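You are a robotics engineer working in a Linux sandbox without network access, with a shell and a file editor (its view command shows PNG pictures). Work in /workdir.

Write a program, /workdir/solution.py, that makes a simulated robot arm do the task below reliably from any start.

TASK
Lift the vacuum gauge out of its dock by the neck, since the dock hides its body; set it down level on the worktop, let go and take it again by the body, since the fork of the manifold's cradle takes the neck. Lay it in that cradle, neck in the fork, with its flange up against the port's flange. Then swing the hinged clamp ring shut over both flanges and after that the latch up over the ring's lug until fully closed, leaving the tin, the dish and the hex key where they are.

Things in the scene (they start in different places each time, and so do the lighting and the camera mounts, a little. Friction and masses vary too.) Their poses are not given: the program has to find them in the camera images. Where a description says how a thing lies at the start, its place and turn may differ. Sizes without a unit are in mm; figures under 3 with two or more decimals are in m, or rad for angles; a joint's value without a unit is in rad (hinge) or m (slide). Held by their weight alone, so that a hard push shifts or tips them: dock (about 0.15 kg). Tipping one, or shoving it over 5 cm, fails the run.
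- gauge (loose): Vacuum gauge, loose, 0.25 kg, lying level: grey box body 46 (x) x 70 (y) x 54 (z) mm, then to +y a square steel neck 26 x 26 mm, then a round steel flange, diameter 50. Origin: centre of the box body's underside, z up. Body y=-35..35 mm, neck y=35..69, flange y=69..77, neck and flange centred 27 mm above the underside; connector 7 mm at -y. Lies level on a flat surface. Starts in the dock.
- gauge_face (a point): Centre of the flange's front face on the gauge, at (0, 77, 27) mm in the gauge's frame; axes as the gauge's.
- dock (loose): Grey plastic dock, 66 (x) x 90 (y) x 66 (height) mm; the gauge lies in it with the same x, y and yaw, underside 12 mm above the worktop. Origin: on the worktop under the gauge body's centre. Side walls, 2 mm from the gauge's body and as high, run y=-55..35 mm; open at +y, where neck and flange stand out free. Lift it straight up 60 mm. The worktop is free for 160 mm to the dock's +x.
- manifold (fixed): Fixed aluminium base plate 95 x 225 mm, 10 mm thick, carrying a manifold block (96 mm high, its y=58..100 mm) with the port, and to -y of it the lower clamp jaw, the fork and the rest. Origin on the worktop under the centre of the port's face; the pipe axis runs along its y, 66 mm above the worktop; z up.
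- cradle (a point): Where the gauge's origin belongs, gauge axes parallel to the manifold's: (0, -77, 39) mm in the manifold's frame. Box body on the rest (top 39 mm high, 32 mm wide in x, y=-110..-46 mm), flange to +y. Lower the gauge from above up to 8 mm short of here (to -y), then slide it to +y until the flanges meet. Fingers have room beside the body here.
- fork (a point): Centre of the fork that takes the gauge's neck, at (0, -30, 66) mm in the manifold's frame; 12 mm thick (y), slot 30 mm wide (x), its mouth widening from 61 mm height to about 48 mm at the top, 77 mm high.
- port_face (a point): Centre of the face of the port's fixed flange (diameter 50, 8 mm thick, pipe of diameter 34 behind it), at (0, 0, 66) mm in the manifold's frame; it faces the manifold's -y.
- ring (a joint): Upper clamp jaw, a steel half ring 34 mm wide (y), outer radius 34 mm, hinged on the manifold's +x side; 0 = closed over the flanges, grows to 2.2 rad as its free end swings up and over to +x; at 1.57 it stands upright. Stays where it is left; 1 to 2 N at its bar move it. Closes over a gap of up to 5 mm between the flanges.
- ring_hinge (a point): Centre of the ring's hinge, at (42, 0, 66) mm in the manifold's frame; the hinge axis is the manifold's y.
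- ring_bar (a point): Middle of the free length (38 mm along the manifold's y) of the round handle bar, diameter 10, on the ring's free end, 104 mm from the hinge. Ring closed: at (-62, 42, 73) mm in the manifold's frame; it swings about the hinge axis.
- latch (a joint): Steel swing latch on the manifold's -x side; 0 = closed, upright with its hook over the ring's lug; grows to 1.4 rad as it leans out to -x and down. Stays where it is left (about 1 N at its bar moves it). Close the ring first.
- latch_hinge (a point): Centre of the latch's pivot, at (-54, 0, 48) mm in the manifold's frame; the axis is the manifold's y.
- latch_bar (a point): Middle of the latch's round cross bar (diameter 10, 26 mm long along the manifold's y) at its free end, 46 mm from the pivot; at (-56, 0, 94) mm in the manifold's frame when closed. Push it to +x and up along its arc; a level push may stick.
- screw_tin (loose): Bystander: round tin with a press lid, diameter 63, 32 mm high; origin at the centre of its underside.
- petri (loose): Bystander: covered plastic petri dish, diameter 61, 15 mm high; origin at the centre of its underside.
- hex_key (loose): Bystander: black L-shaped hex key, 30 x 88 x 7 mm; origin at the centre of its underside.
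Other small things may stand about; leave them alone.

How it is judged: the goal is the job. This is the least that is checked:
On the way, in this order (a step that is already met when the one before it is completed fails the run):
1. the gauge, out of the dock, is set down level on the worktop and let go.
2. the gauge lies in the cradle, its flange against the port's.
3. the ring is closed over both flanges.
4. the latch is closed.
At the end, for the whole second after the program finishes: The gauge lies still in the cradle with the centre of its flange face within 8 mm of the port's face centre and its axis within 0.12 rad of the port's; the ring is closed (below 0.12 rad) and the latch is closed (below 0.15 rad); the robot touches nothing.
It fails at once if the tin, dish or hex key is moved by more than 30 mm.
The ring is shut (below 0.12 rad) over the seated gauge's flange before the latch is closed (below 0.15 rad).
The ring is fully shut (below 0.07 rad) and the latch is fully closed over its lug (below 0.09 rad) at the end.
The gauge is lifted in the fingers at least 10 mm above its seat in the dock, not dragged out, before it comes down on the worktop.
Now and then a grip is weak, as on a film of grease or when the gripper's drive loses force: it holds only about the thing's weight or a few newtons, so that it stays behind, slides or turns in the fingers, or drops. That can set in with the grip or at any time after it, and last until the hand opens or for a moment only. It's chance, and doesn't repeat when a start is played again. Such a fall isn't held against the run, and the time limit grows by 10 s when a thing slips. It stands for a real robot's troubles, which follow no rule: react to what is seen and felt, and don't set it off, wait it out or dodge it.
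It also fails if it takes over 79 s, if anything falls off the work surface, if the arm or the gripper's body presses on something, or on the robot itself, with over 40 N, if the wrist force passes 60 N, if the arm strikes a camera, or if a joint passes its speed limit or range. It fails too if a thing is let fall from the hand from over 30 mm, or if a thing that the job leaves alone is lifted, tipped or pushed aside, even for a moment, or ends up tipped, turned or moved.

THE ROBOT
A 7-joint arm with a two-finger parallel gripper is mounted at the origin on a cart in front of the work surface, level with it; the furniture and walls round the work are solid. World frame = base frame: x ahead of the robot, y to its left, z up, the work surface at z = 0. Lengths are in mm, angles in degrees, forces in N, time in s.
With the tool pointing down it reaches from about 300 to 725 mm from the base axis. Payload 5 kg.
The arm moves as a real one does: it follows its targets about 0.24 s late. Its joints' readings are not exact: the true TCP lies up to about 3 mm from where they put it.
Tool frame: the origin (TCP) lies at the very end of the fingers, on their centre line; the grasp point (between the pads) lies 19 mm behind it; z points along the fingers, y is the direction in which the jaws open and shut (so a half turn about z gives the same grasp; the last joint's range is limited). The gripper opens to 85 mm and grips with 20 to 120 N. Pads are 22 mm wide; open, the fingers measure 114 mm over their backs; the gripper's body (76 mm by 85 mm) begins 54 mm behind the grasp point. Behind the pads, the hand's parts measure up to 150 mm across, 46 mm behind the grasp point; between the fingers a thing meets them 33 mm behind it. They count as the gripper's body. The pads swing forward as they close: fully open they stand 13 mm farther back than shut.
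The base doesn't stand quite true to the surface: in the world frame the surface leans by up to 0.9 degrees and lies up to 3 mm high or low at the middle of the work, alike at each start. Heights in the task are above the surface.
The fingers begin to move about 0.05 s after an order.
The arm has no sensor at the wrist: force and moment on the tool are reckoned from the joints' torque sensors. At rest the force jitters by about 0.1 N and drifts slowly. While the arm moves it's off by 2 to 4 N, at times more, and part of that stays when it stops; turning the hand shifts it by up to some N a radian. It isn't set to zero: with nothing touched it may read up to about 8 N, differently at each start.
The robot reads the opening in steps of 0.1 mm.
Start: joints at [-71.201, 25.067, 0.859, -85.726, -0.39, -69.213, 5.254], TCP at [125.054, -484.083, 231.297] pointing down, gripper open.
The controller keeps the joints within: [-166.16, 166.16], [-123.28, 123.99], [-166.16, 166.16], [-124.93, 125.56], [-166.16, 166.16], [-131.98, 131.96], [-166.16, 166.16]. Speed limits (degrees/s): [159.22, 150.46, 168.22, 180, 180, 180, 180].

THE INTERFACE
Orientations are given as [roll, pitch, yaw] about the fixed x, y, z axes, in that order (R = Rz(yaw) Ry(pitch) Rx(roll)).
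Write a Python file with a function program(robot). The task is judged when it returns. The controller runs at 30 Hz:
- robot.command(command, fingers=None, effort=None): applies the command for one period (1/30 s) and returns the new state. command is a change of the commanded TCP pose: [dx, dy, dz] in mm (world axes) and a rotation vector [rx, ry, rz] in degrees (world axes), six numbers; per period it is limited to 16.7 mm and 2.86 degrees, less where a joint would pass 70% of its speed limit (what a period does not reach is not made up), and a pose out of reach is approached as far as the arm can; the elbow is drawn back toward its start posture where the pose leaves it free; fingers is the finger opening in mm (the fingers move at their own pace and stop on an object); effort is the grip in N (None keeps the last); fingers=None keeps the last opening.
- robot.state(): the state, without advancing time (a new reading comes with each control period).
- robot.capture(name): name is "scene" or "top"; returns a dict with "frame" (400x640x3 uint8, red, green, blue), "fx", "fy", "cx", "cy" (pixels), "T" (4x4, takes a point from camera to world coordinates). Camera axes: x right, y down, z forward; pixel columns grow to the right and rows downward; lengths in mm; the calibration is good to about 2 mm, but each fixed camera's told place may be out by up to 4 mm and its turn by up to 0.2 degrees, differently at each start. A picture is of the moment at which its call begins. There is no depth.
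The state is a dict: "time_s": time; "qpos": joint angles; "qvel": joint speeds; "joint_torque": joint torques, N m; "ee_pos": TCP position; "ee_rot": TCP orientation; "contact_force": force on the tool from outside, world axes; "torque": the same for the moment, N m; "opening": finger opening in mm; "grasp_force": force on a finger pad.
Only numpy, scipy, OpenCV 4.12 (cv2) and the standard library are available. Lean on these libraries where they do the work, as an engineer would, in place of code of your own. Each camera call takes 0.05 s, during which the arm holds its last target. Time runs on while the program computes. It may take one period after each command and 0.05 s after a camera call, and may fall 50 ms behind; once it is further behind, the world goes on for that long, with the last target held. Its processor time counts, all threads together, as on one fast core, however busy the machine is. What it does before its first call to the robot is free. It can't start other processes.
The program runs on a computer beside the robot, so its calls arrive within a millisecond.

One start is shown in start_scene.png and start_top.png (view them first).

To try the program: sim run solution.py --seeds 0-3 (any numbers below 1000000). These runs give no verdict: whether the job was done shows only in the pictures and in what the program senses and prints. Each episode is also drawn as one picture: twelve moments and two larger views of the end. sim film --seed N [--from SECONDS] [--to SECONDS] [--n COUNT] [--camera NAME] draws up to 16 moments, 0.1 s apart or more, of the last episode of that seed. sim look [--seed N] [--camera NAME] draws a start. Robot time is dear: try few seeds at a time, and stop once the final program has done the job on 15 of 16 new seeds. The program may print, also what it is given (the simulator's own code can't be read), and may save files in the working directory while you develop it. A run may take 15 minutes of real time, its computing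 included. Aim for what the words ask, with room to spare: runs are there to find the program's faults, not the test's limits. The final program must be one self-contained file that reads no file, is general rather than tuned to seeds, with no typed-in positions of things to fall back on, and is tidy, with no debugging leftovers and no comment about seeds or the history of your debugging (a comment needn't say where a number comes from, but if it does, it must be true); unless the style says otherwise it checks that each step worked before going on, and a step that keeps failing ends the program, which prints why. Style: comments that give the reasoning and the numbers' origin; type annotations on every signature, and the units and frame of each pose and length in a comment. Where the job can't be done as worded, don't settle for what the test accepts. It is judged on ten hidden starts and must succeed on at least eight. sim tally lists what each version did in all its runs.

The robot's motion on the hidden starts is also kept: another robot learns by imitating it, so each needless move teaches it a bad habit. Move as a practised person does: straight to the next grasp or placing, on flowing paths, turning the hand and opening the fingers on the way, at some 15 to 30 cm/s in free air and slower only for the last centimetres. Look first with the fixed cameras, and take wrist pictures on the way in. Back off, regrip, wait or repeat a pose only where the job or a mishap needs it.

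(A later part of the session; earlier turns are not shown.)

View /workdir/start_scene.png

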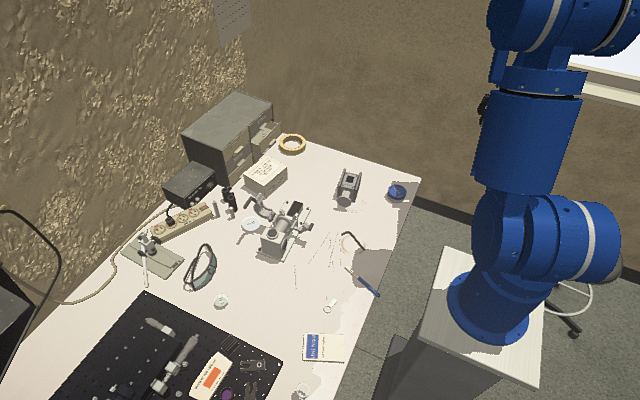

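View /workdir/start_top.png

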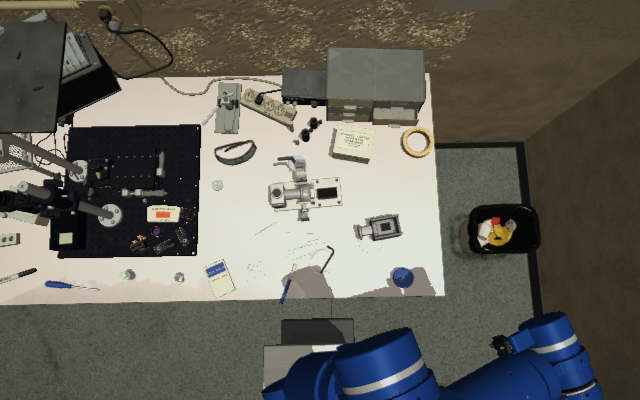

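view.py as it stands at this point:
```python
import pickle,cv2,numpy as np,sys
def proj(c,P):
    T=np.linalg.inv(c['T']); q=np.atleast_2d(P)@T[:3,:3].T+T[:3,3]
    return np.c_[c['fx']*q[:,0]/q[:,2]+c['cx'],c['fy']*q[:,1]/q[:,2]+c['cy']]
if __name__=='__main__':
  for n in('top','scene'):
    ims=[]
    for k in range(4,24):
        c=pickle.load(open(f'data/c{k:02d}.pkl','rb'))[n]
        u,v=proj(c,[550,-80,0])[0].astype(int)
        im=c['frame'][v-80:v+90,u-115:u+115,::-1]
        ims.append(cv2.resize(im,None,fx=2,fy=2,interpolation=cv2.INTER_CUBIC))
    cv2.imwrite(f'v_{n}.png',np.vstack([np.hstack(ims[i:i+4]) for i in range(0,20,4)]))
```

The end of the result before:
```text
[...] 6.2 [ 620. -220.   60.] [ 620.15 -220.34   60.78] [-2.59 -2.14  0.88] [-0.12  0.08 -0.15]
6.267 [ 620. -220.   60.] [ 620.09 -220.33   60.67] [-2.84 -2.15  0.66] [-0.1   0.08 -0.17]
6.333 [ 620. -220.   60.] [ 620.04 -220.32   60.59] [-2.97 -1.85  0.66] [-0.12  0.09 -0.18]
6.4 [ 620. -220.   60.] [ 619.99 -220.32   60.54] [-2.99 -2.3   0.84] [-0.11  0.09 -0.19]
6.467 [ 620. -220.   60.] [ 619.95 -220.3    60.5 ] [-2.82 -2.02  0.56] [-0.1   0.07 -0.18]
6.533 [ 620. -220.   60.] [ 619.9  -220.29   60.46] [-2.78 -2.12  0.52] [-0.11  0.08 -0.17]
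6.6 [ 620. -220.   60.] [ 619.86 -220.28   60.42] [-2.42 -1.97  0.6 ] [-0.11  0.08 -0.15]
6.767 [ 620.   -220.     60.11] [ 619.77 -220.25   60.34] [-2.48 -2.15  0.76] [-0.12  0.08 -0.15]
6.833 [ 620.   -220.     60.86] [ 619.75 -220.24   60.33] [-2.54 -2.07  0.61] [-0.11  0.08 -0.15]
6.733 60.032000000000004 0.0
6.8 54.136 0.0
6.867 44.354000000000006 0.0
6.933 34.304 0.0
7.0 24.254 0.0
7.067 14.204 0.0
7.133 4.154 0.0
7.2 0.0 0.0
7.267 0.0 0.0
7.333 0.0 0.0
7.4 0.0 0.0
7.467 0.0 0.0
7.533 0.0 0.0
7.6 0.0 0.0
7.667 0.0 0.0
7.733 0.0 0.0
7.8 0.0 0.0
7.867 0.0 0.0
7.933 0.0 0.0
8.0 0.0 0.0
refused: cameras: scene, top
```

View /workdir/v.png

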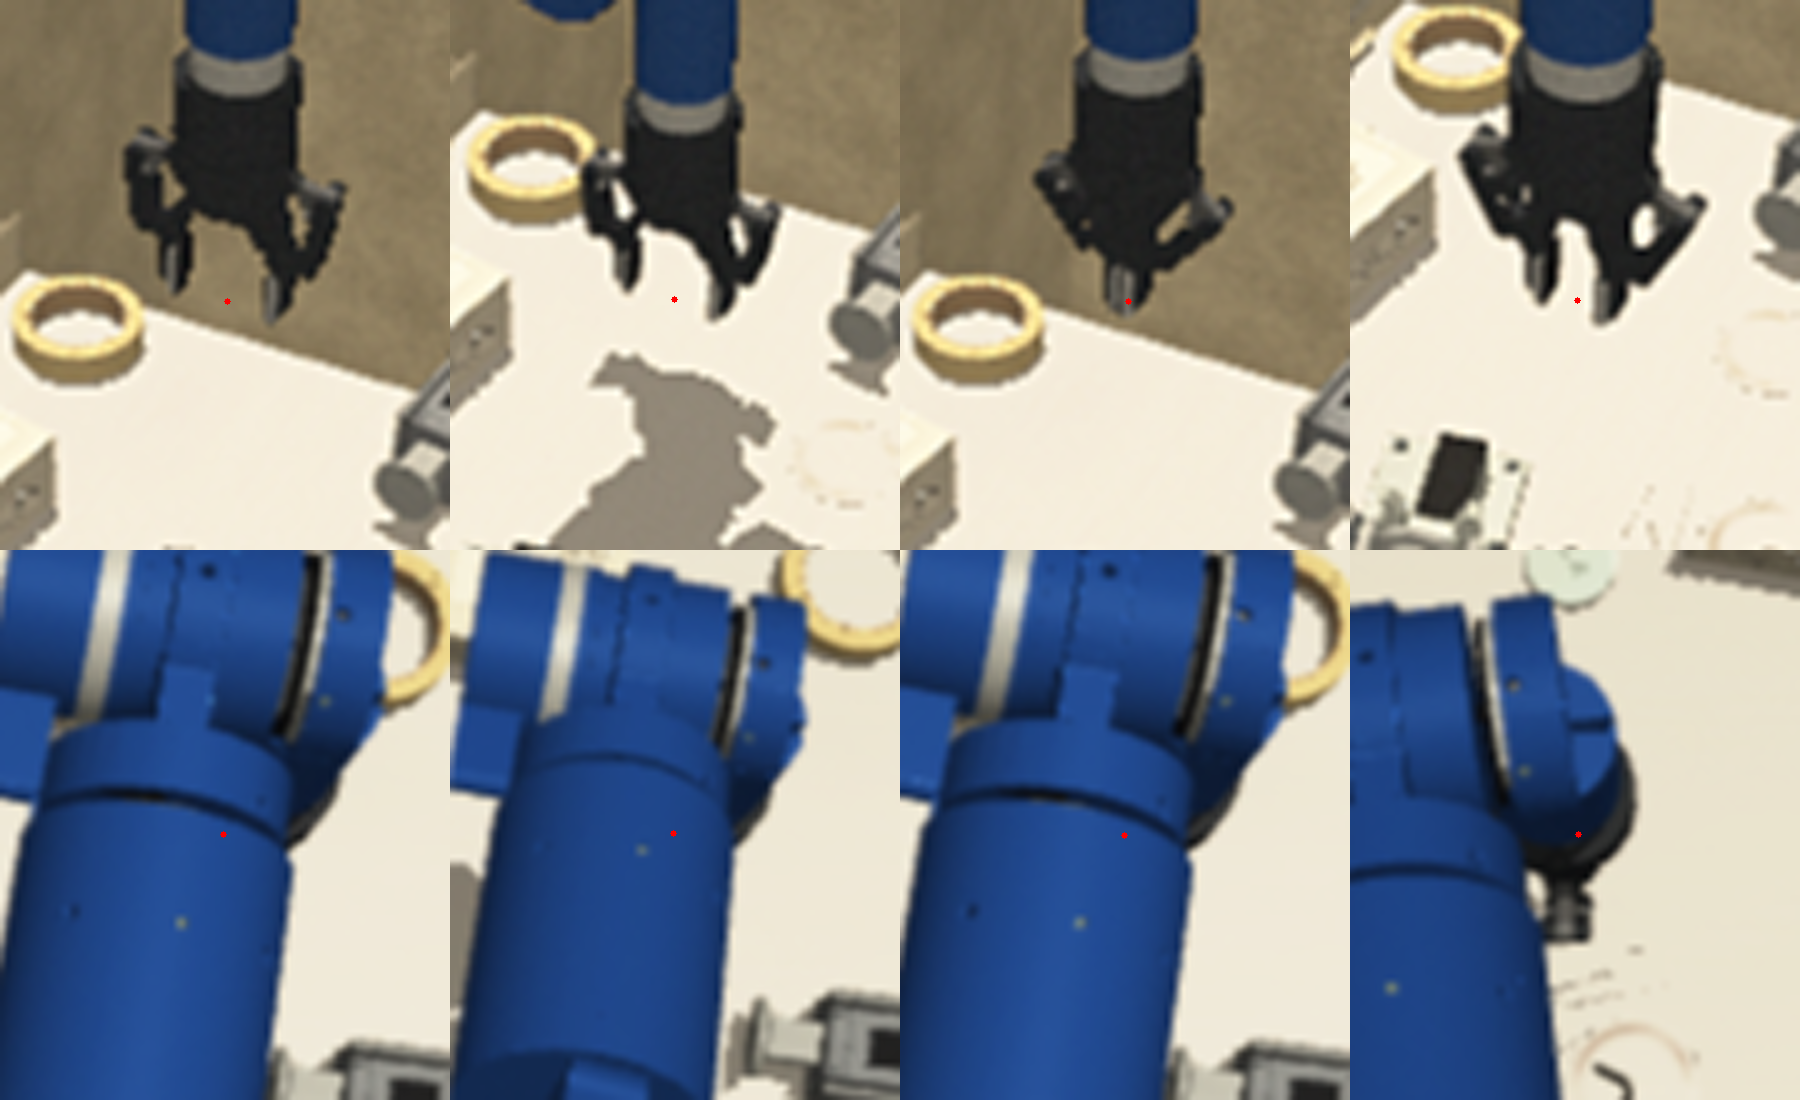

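```bash
cd /workdir; cat > reg.py <<'E'
import pickle,cv2,numpy as np,glob
from view import proj
from scipy.optimize import minimize
from scipy.ndimage import map_coordinates as mc, gaussian_filter as gf
D=[pickle.load(open(f,'rb')) for f in sorted(glob.glob('data/c*.pkl'))]
def W(p,P):
    c,s=np.cos(p[2]),np.sin(p[2]); return P@np.array([[c,s,0],[-s,c,0],[0,0,1]])+[p[0],p[1],0]
def samp(c,img,P):
    u=proj(c,P); return mc(img,[u[:,1],u[:,0]],order=1,mode='nearest')
def rect(x0,x1,y0,y1,z,m,n=3):
    I=[];O=[]
    for t in np.arange(x0+2,x1-1,n):
        I+=[(t,y0+m,z),(t,y1-m,z)];O+=[(t,y0-m,z),(t,y1+m,z)]
    for t in np.arange(y0+2,y1-1,n):
        I+=[(x0+m,t,z),(x1-m,t,z)];O+=[(x0-m,t,z),(x1+m,t,z)]
    return np.array(I),np.array(O)
def disc(y,z,r,m,n=30):
    a=np.arange(n)*2*np.pi/n; f=lambda r:np.c_[r*np.cos(a),y+r*np.sin(a),0*a+z]
    return f(r-m),f(r+m)
def cat(*a): return np.vstack([x[0] for x in a]),np.vstack([x[1] for x in a])
mods={'m':cat(rect(-16,16,-110,-46,39,3),disc(79,105,13,3)),
      'g':cat(rect(-11,11,-15,11,66,3),rect(-33,33,-55,35,66,4),rect(-25,25,69,77,45,3))}
res=[]
for d in D:
    c=d['top']; g=np.log(c['frame'].astype(float).mean(2)+30); r={}
    for k,(I,O) in mods.items():
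        best=[]
        xs,ys=np.meshgrid(np.arange(400,720,4.),np.arange(-400,250,4.)); 
        gs=gf(g,.8)
        for a in np.radians(np.arange(-35,36,7)):
            sc=0
            for i,o in zip(I[::3],O[::3]):
                f=lambda q:samp(c,gs,np.c_[xs.ravel(),ys.ravel(),0*xs.ravel()]+W([0,0,a],q[None]))
                sc=sc+np.clip(f(o)-f(i),-.3,.3)
            j=sc.argmax(); best.append((sc[j],xs.ravel()[j],ys.ravel()[j],a))
        p=np.array(max(best)[1:])
        for n in('top','scene'):
            cc=d[n]; gg=gf(np.log(cc['frame'].astype(float).mean(2)+30),.6)
            if n=='scene' and k=='g': I,O=rect(-11,11,-15,11,66,3)
            f=lambda q:-np.clip(samp(cc,gg,W(q*[1,1,.02],O))-samp(cc,gg,W(q*[1,1,.02],I)),-.5,.5).mean()
            st=min((p/[1,1,.02]+[a,b,0] for a in range(-10,11,2) for b in range(-10,11,2)),key=f)
            o=minimize(f,st,method='Nelder-Mead',options=dict(initial_simplex=st+np.r_[np.zeros((1,3)),np.eye(3)*2]))
            r[k,n]=o.x*[1,1,.02]
        print(k,np.round(r[k,'top']*[1,1,57.3],1),np.round((r[k,'scene']-r[k,'top'])*[1,1,57.3],1),end='   ')
    print(); res.append(r)
pickle.dump(res,open('reg.pkl','wb'))
E
time python3 reg.py
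```

```text
m [494.8 126.    1.5] [ 4.1 -0.2  0.6]   g [ 566.1 -323.   -11. ] [ 6.2 -8.  -2.7]   
m [582.5 110.4  11.4] [ 5.8 -3.7  1.5]   g [ 478.6 -336.5  -10.3] [  6.8 -10.2  -0.4]   
m [543.6  76.1 -12.1] [-3.7  4.3  0. ]   g [ 596.7 -151.6   -7.2] [-0.7  5.6  0.2]   
m [578.5  28.6 -15.2] [-8.3 -0.2  0.1]   g [ 489.5 -299.4    1.3] [-6.2 -8.   0.5]   
m [521.2 202.3 -13. ] [ 4.  -2.9  0.5]   g [ 572.9 -301.1  -13.9] [ 11.3 -13.6  -0.6]   
m [623.3 132.6  -7.5] [ 5.8 -1.5  0.5]   g [ 443.7 -323.4  -26.5] [  6.4 -12.8  -1.1]   
m [557.5 184.5  -5.7] [ 4.7 -0.9  0.2]   g [ 432.8 -228.2   -4.5] [ 5.5 -9.6  0.9]   
m [487.2 142.9  -7. ] [-3.5  0.  -1.4]   g [ 507.1 -182.5   17.9] [-0.7 -6.1  1.8]   
m [524.   40.5 -11.2] [-0.2 -0.4  0.1]   g [ 438.5 -182.2   19.7] [  0.4 -11.4   2.1]   
m [616.5 -52.8  -6.8] [ 1.6 -1.  -0.5]   g [ 459.6 -157.9  -13.5] [ 6.4 -4.1 -0.5]   
m [530.2 154.    7.6] [-6.7 -0.9 -0.4]   g [ 570.5 -292.4    2.1] [-1.8 -5.4  1.3]   
m [497.5 127.5 -11. ] [ 6.6 -1.9 -0.1]   g [ 590.8 -317.1   -1.1] [ 12.2 -11.4   2.7]   
m [533.5 124.2 -10.3] [ 0.4 -8.1  0.7]   g [ 520.6 -196.1  -10.7] [  2.8 -15.6  -0.6]   
m [509.4 204.7   7.3] [ 2.6 -4.6 -0.2]   g [ 531.5 -138.1   -3.2] [  8.1 -14.3   4.6]   
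m [571.1 132.2 -13.8] [-1.6 -4.8 -0.3]   g [ 564.9 -180.2    3.3] [ 2.4 -9.1 -2.5]   
m [608.   57.1 -15.5] [-3.9 -3.1  0.2]   g [ 469.3 -139.   -12.6] [ -1.3 -11.    0.9]   
m [511.4 100.3  -5. ] [ 8.7 -1.3  1.1]   g [ 435.4 -137.8   15.4] [10.6 -8.2 -1.4]   
m [533.2 -13.5  -5.2] [3.6 7.4 0.5]   g [ 553.7 -246.2   22.2] [7.7 1.8 0.6]   
m [536.3  83.4 -13.4] [-2.9 -7.2  1.1]   g [ 579.2 -219.     8.2] [  3.  -14.4   2.3]   
m [585.3  93.7   9.6] [-0.2 -4.3  0.6]   g [ 588.8 -160.5   15.1] [ 4.6 -9.  -1.8]   
m [ 5.633e+02  1.586e+02 -2.000e-01] [ 3.4 -1.2  0.5]   g [ 598.5 -254.3   27.7] [ 5.8 -7.7  2.2]   
m [566.6 135.1 -12.8] [ 0.2 -7.   0.7]   g [ 581.5 -133.     7.4] [  5.7 -12.4  -0.9]   
m [504.  234.1 -11.7] [-2.9  0.   0.1]   g [ 415.4 -171.   -10.8] [ 0.  -3.3  3.1]   
m [579.7  59.3   3.7] [-5.5  3.7  0.2]   g [ 592.7 -211.5   20.5] [ 0.3 -1.3  3.1]   

real	0m26.833s
user	0m27.242s
sys	0m0.079s
```

```bash
cd /workdir; cat > avg.py <<'E'
import pickle,cv2,numpy as np,glob,sys
from view import proj
from scipy.ndimage import map_coordinates as mc
D=[pickle.load(open(f,'rb')) for f in sorted(glob.glob('data/c*.pkl'))]
res=pickle.load(open('reg.pkl','rb'))
def W(p,P):
    c,s=np.cos(p[2]),np.sin(p[2]); return P@np.array([[c,s,0],[-s,c,0],[0,0,1]])+[p[0],p[1],0]
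def avg(k,n,z,xr,yr,sc=4,plane='z'):
    X,Y=np.meshgrid(np.arange(xr[0],xr[1],1/sc),np.arange(yr[1],yr[0],-1/sc))
    x,y,zz=X.ravel(),Y.ravel(),0*X.ravel()+z
    P={'z':np.c_[x,y,zz],'y':np.c_[x,zz,y],'x':np.c_[zz,x,y]}[plane]
    A=0
    for d,r in zip(D,res):
        u=proj(d[n],W(r[k,n],P)).astype(np.float32).reshape(*X.shape,2)
        A=A+cv2.remap(d[n]['frame'].astype(np.float32),u[...,0],u[...,1],cv2.INTER_CUBIC)
    A=np.clip(A/len(D),0,255)[...,::-1].astype(np.uint8).copy()
    for x in range(-200,200,10):
        u=int((x-xr[0])*sc); v=int((yr[1]-x)*sc)
        for y in range(-200,200,10): cv2.circle(A,(u,int((yr[1]-y)*sc)),1,(0,0,255) if x and y else (0,255,0),-1)
        if x%20==0:
            cv2.putText(A,str(x),(u-10,12),0,.4,(255,0,0)); cv2.putText(A,str(x),(0,v+4),0,.4,(255,0,0))
    cv2.putText(A,f'{n} {plane}={z}',(40,35),0,.6,(0,0,200))
    return A
if __name__=='__main__':
    cv2.imwrite('v.png',np.vstack([np.hstack([avg('m',n,z,(-80,80),(-135,115),3.5) for z in(10,66,100)]) for n in('top','scene')]))
    cv2.imwrite('v2.png',np.vstack([np.hstack([avg('g',n,z,(-55,55),(-70,110),4) for z in(0,39,52,66)]) for n in('top','scene')]))
E
python3 avg.py
```

View /workdir/v.png

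View /workdir/v2.png

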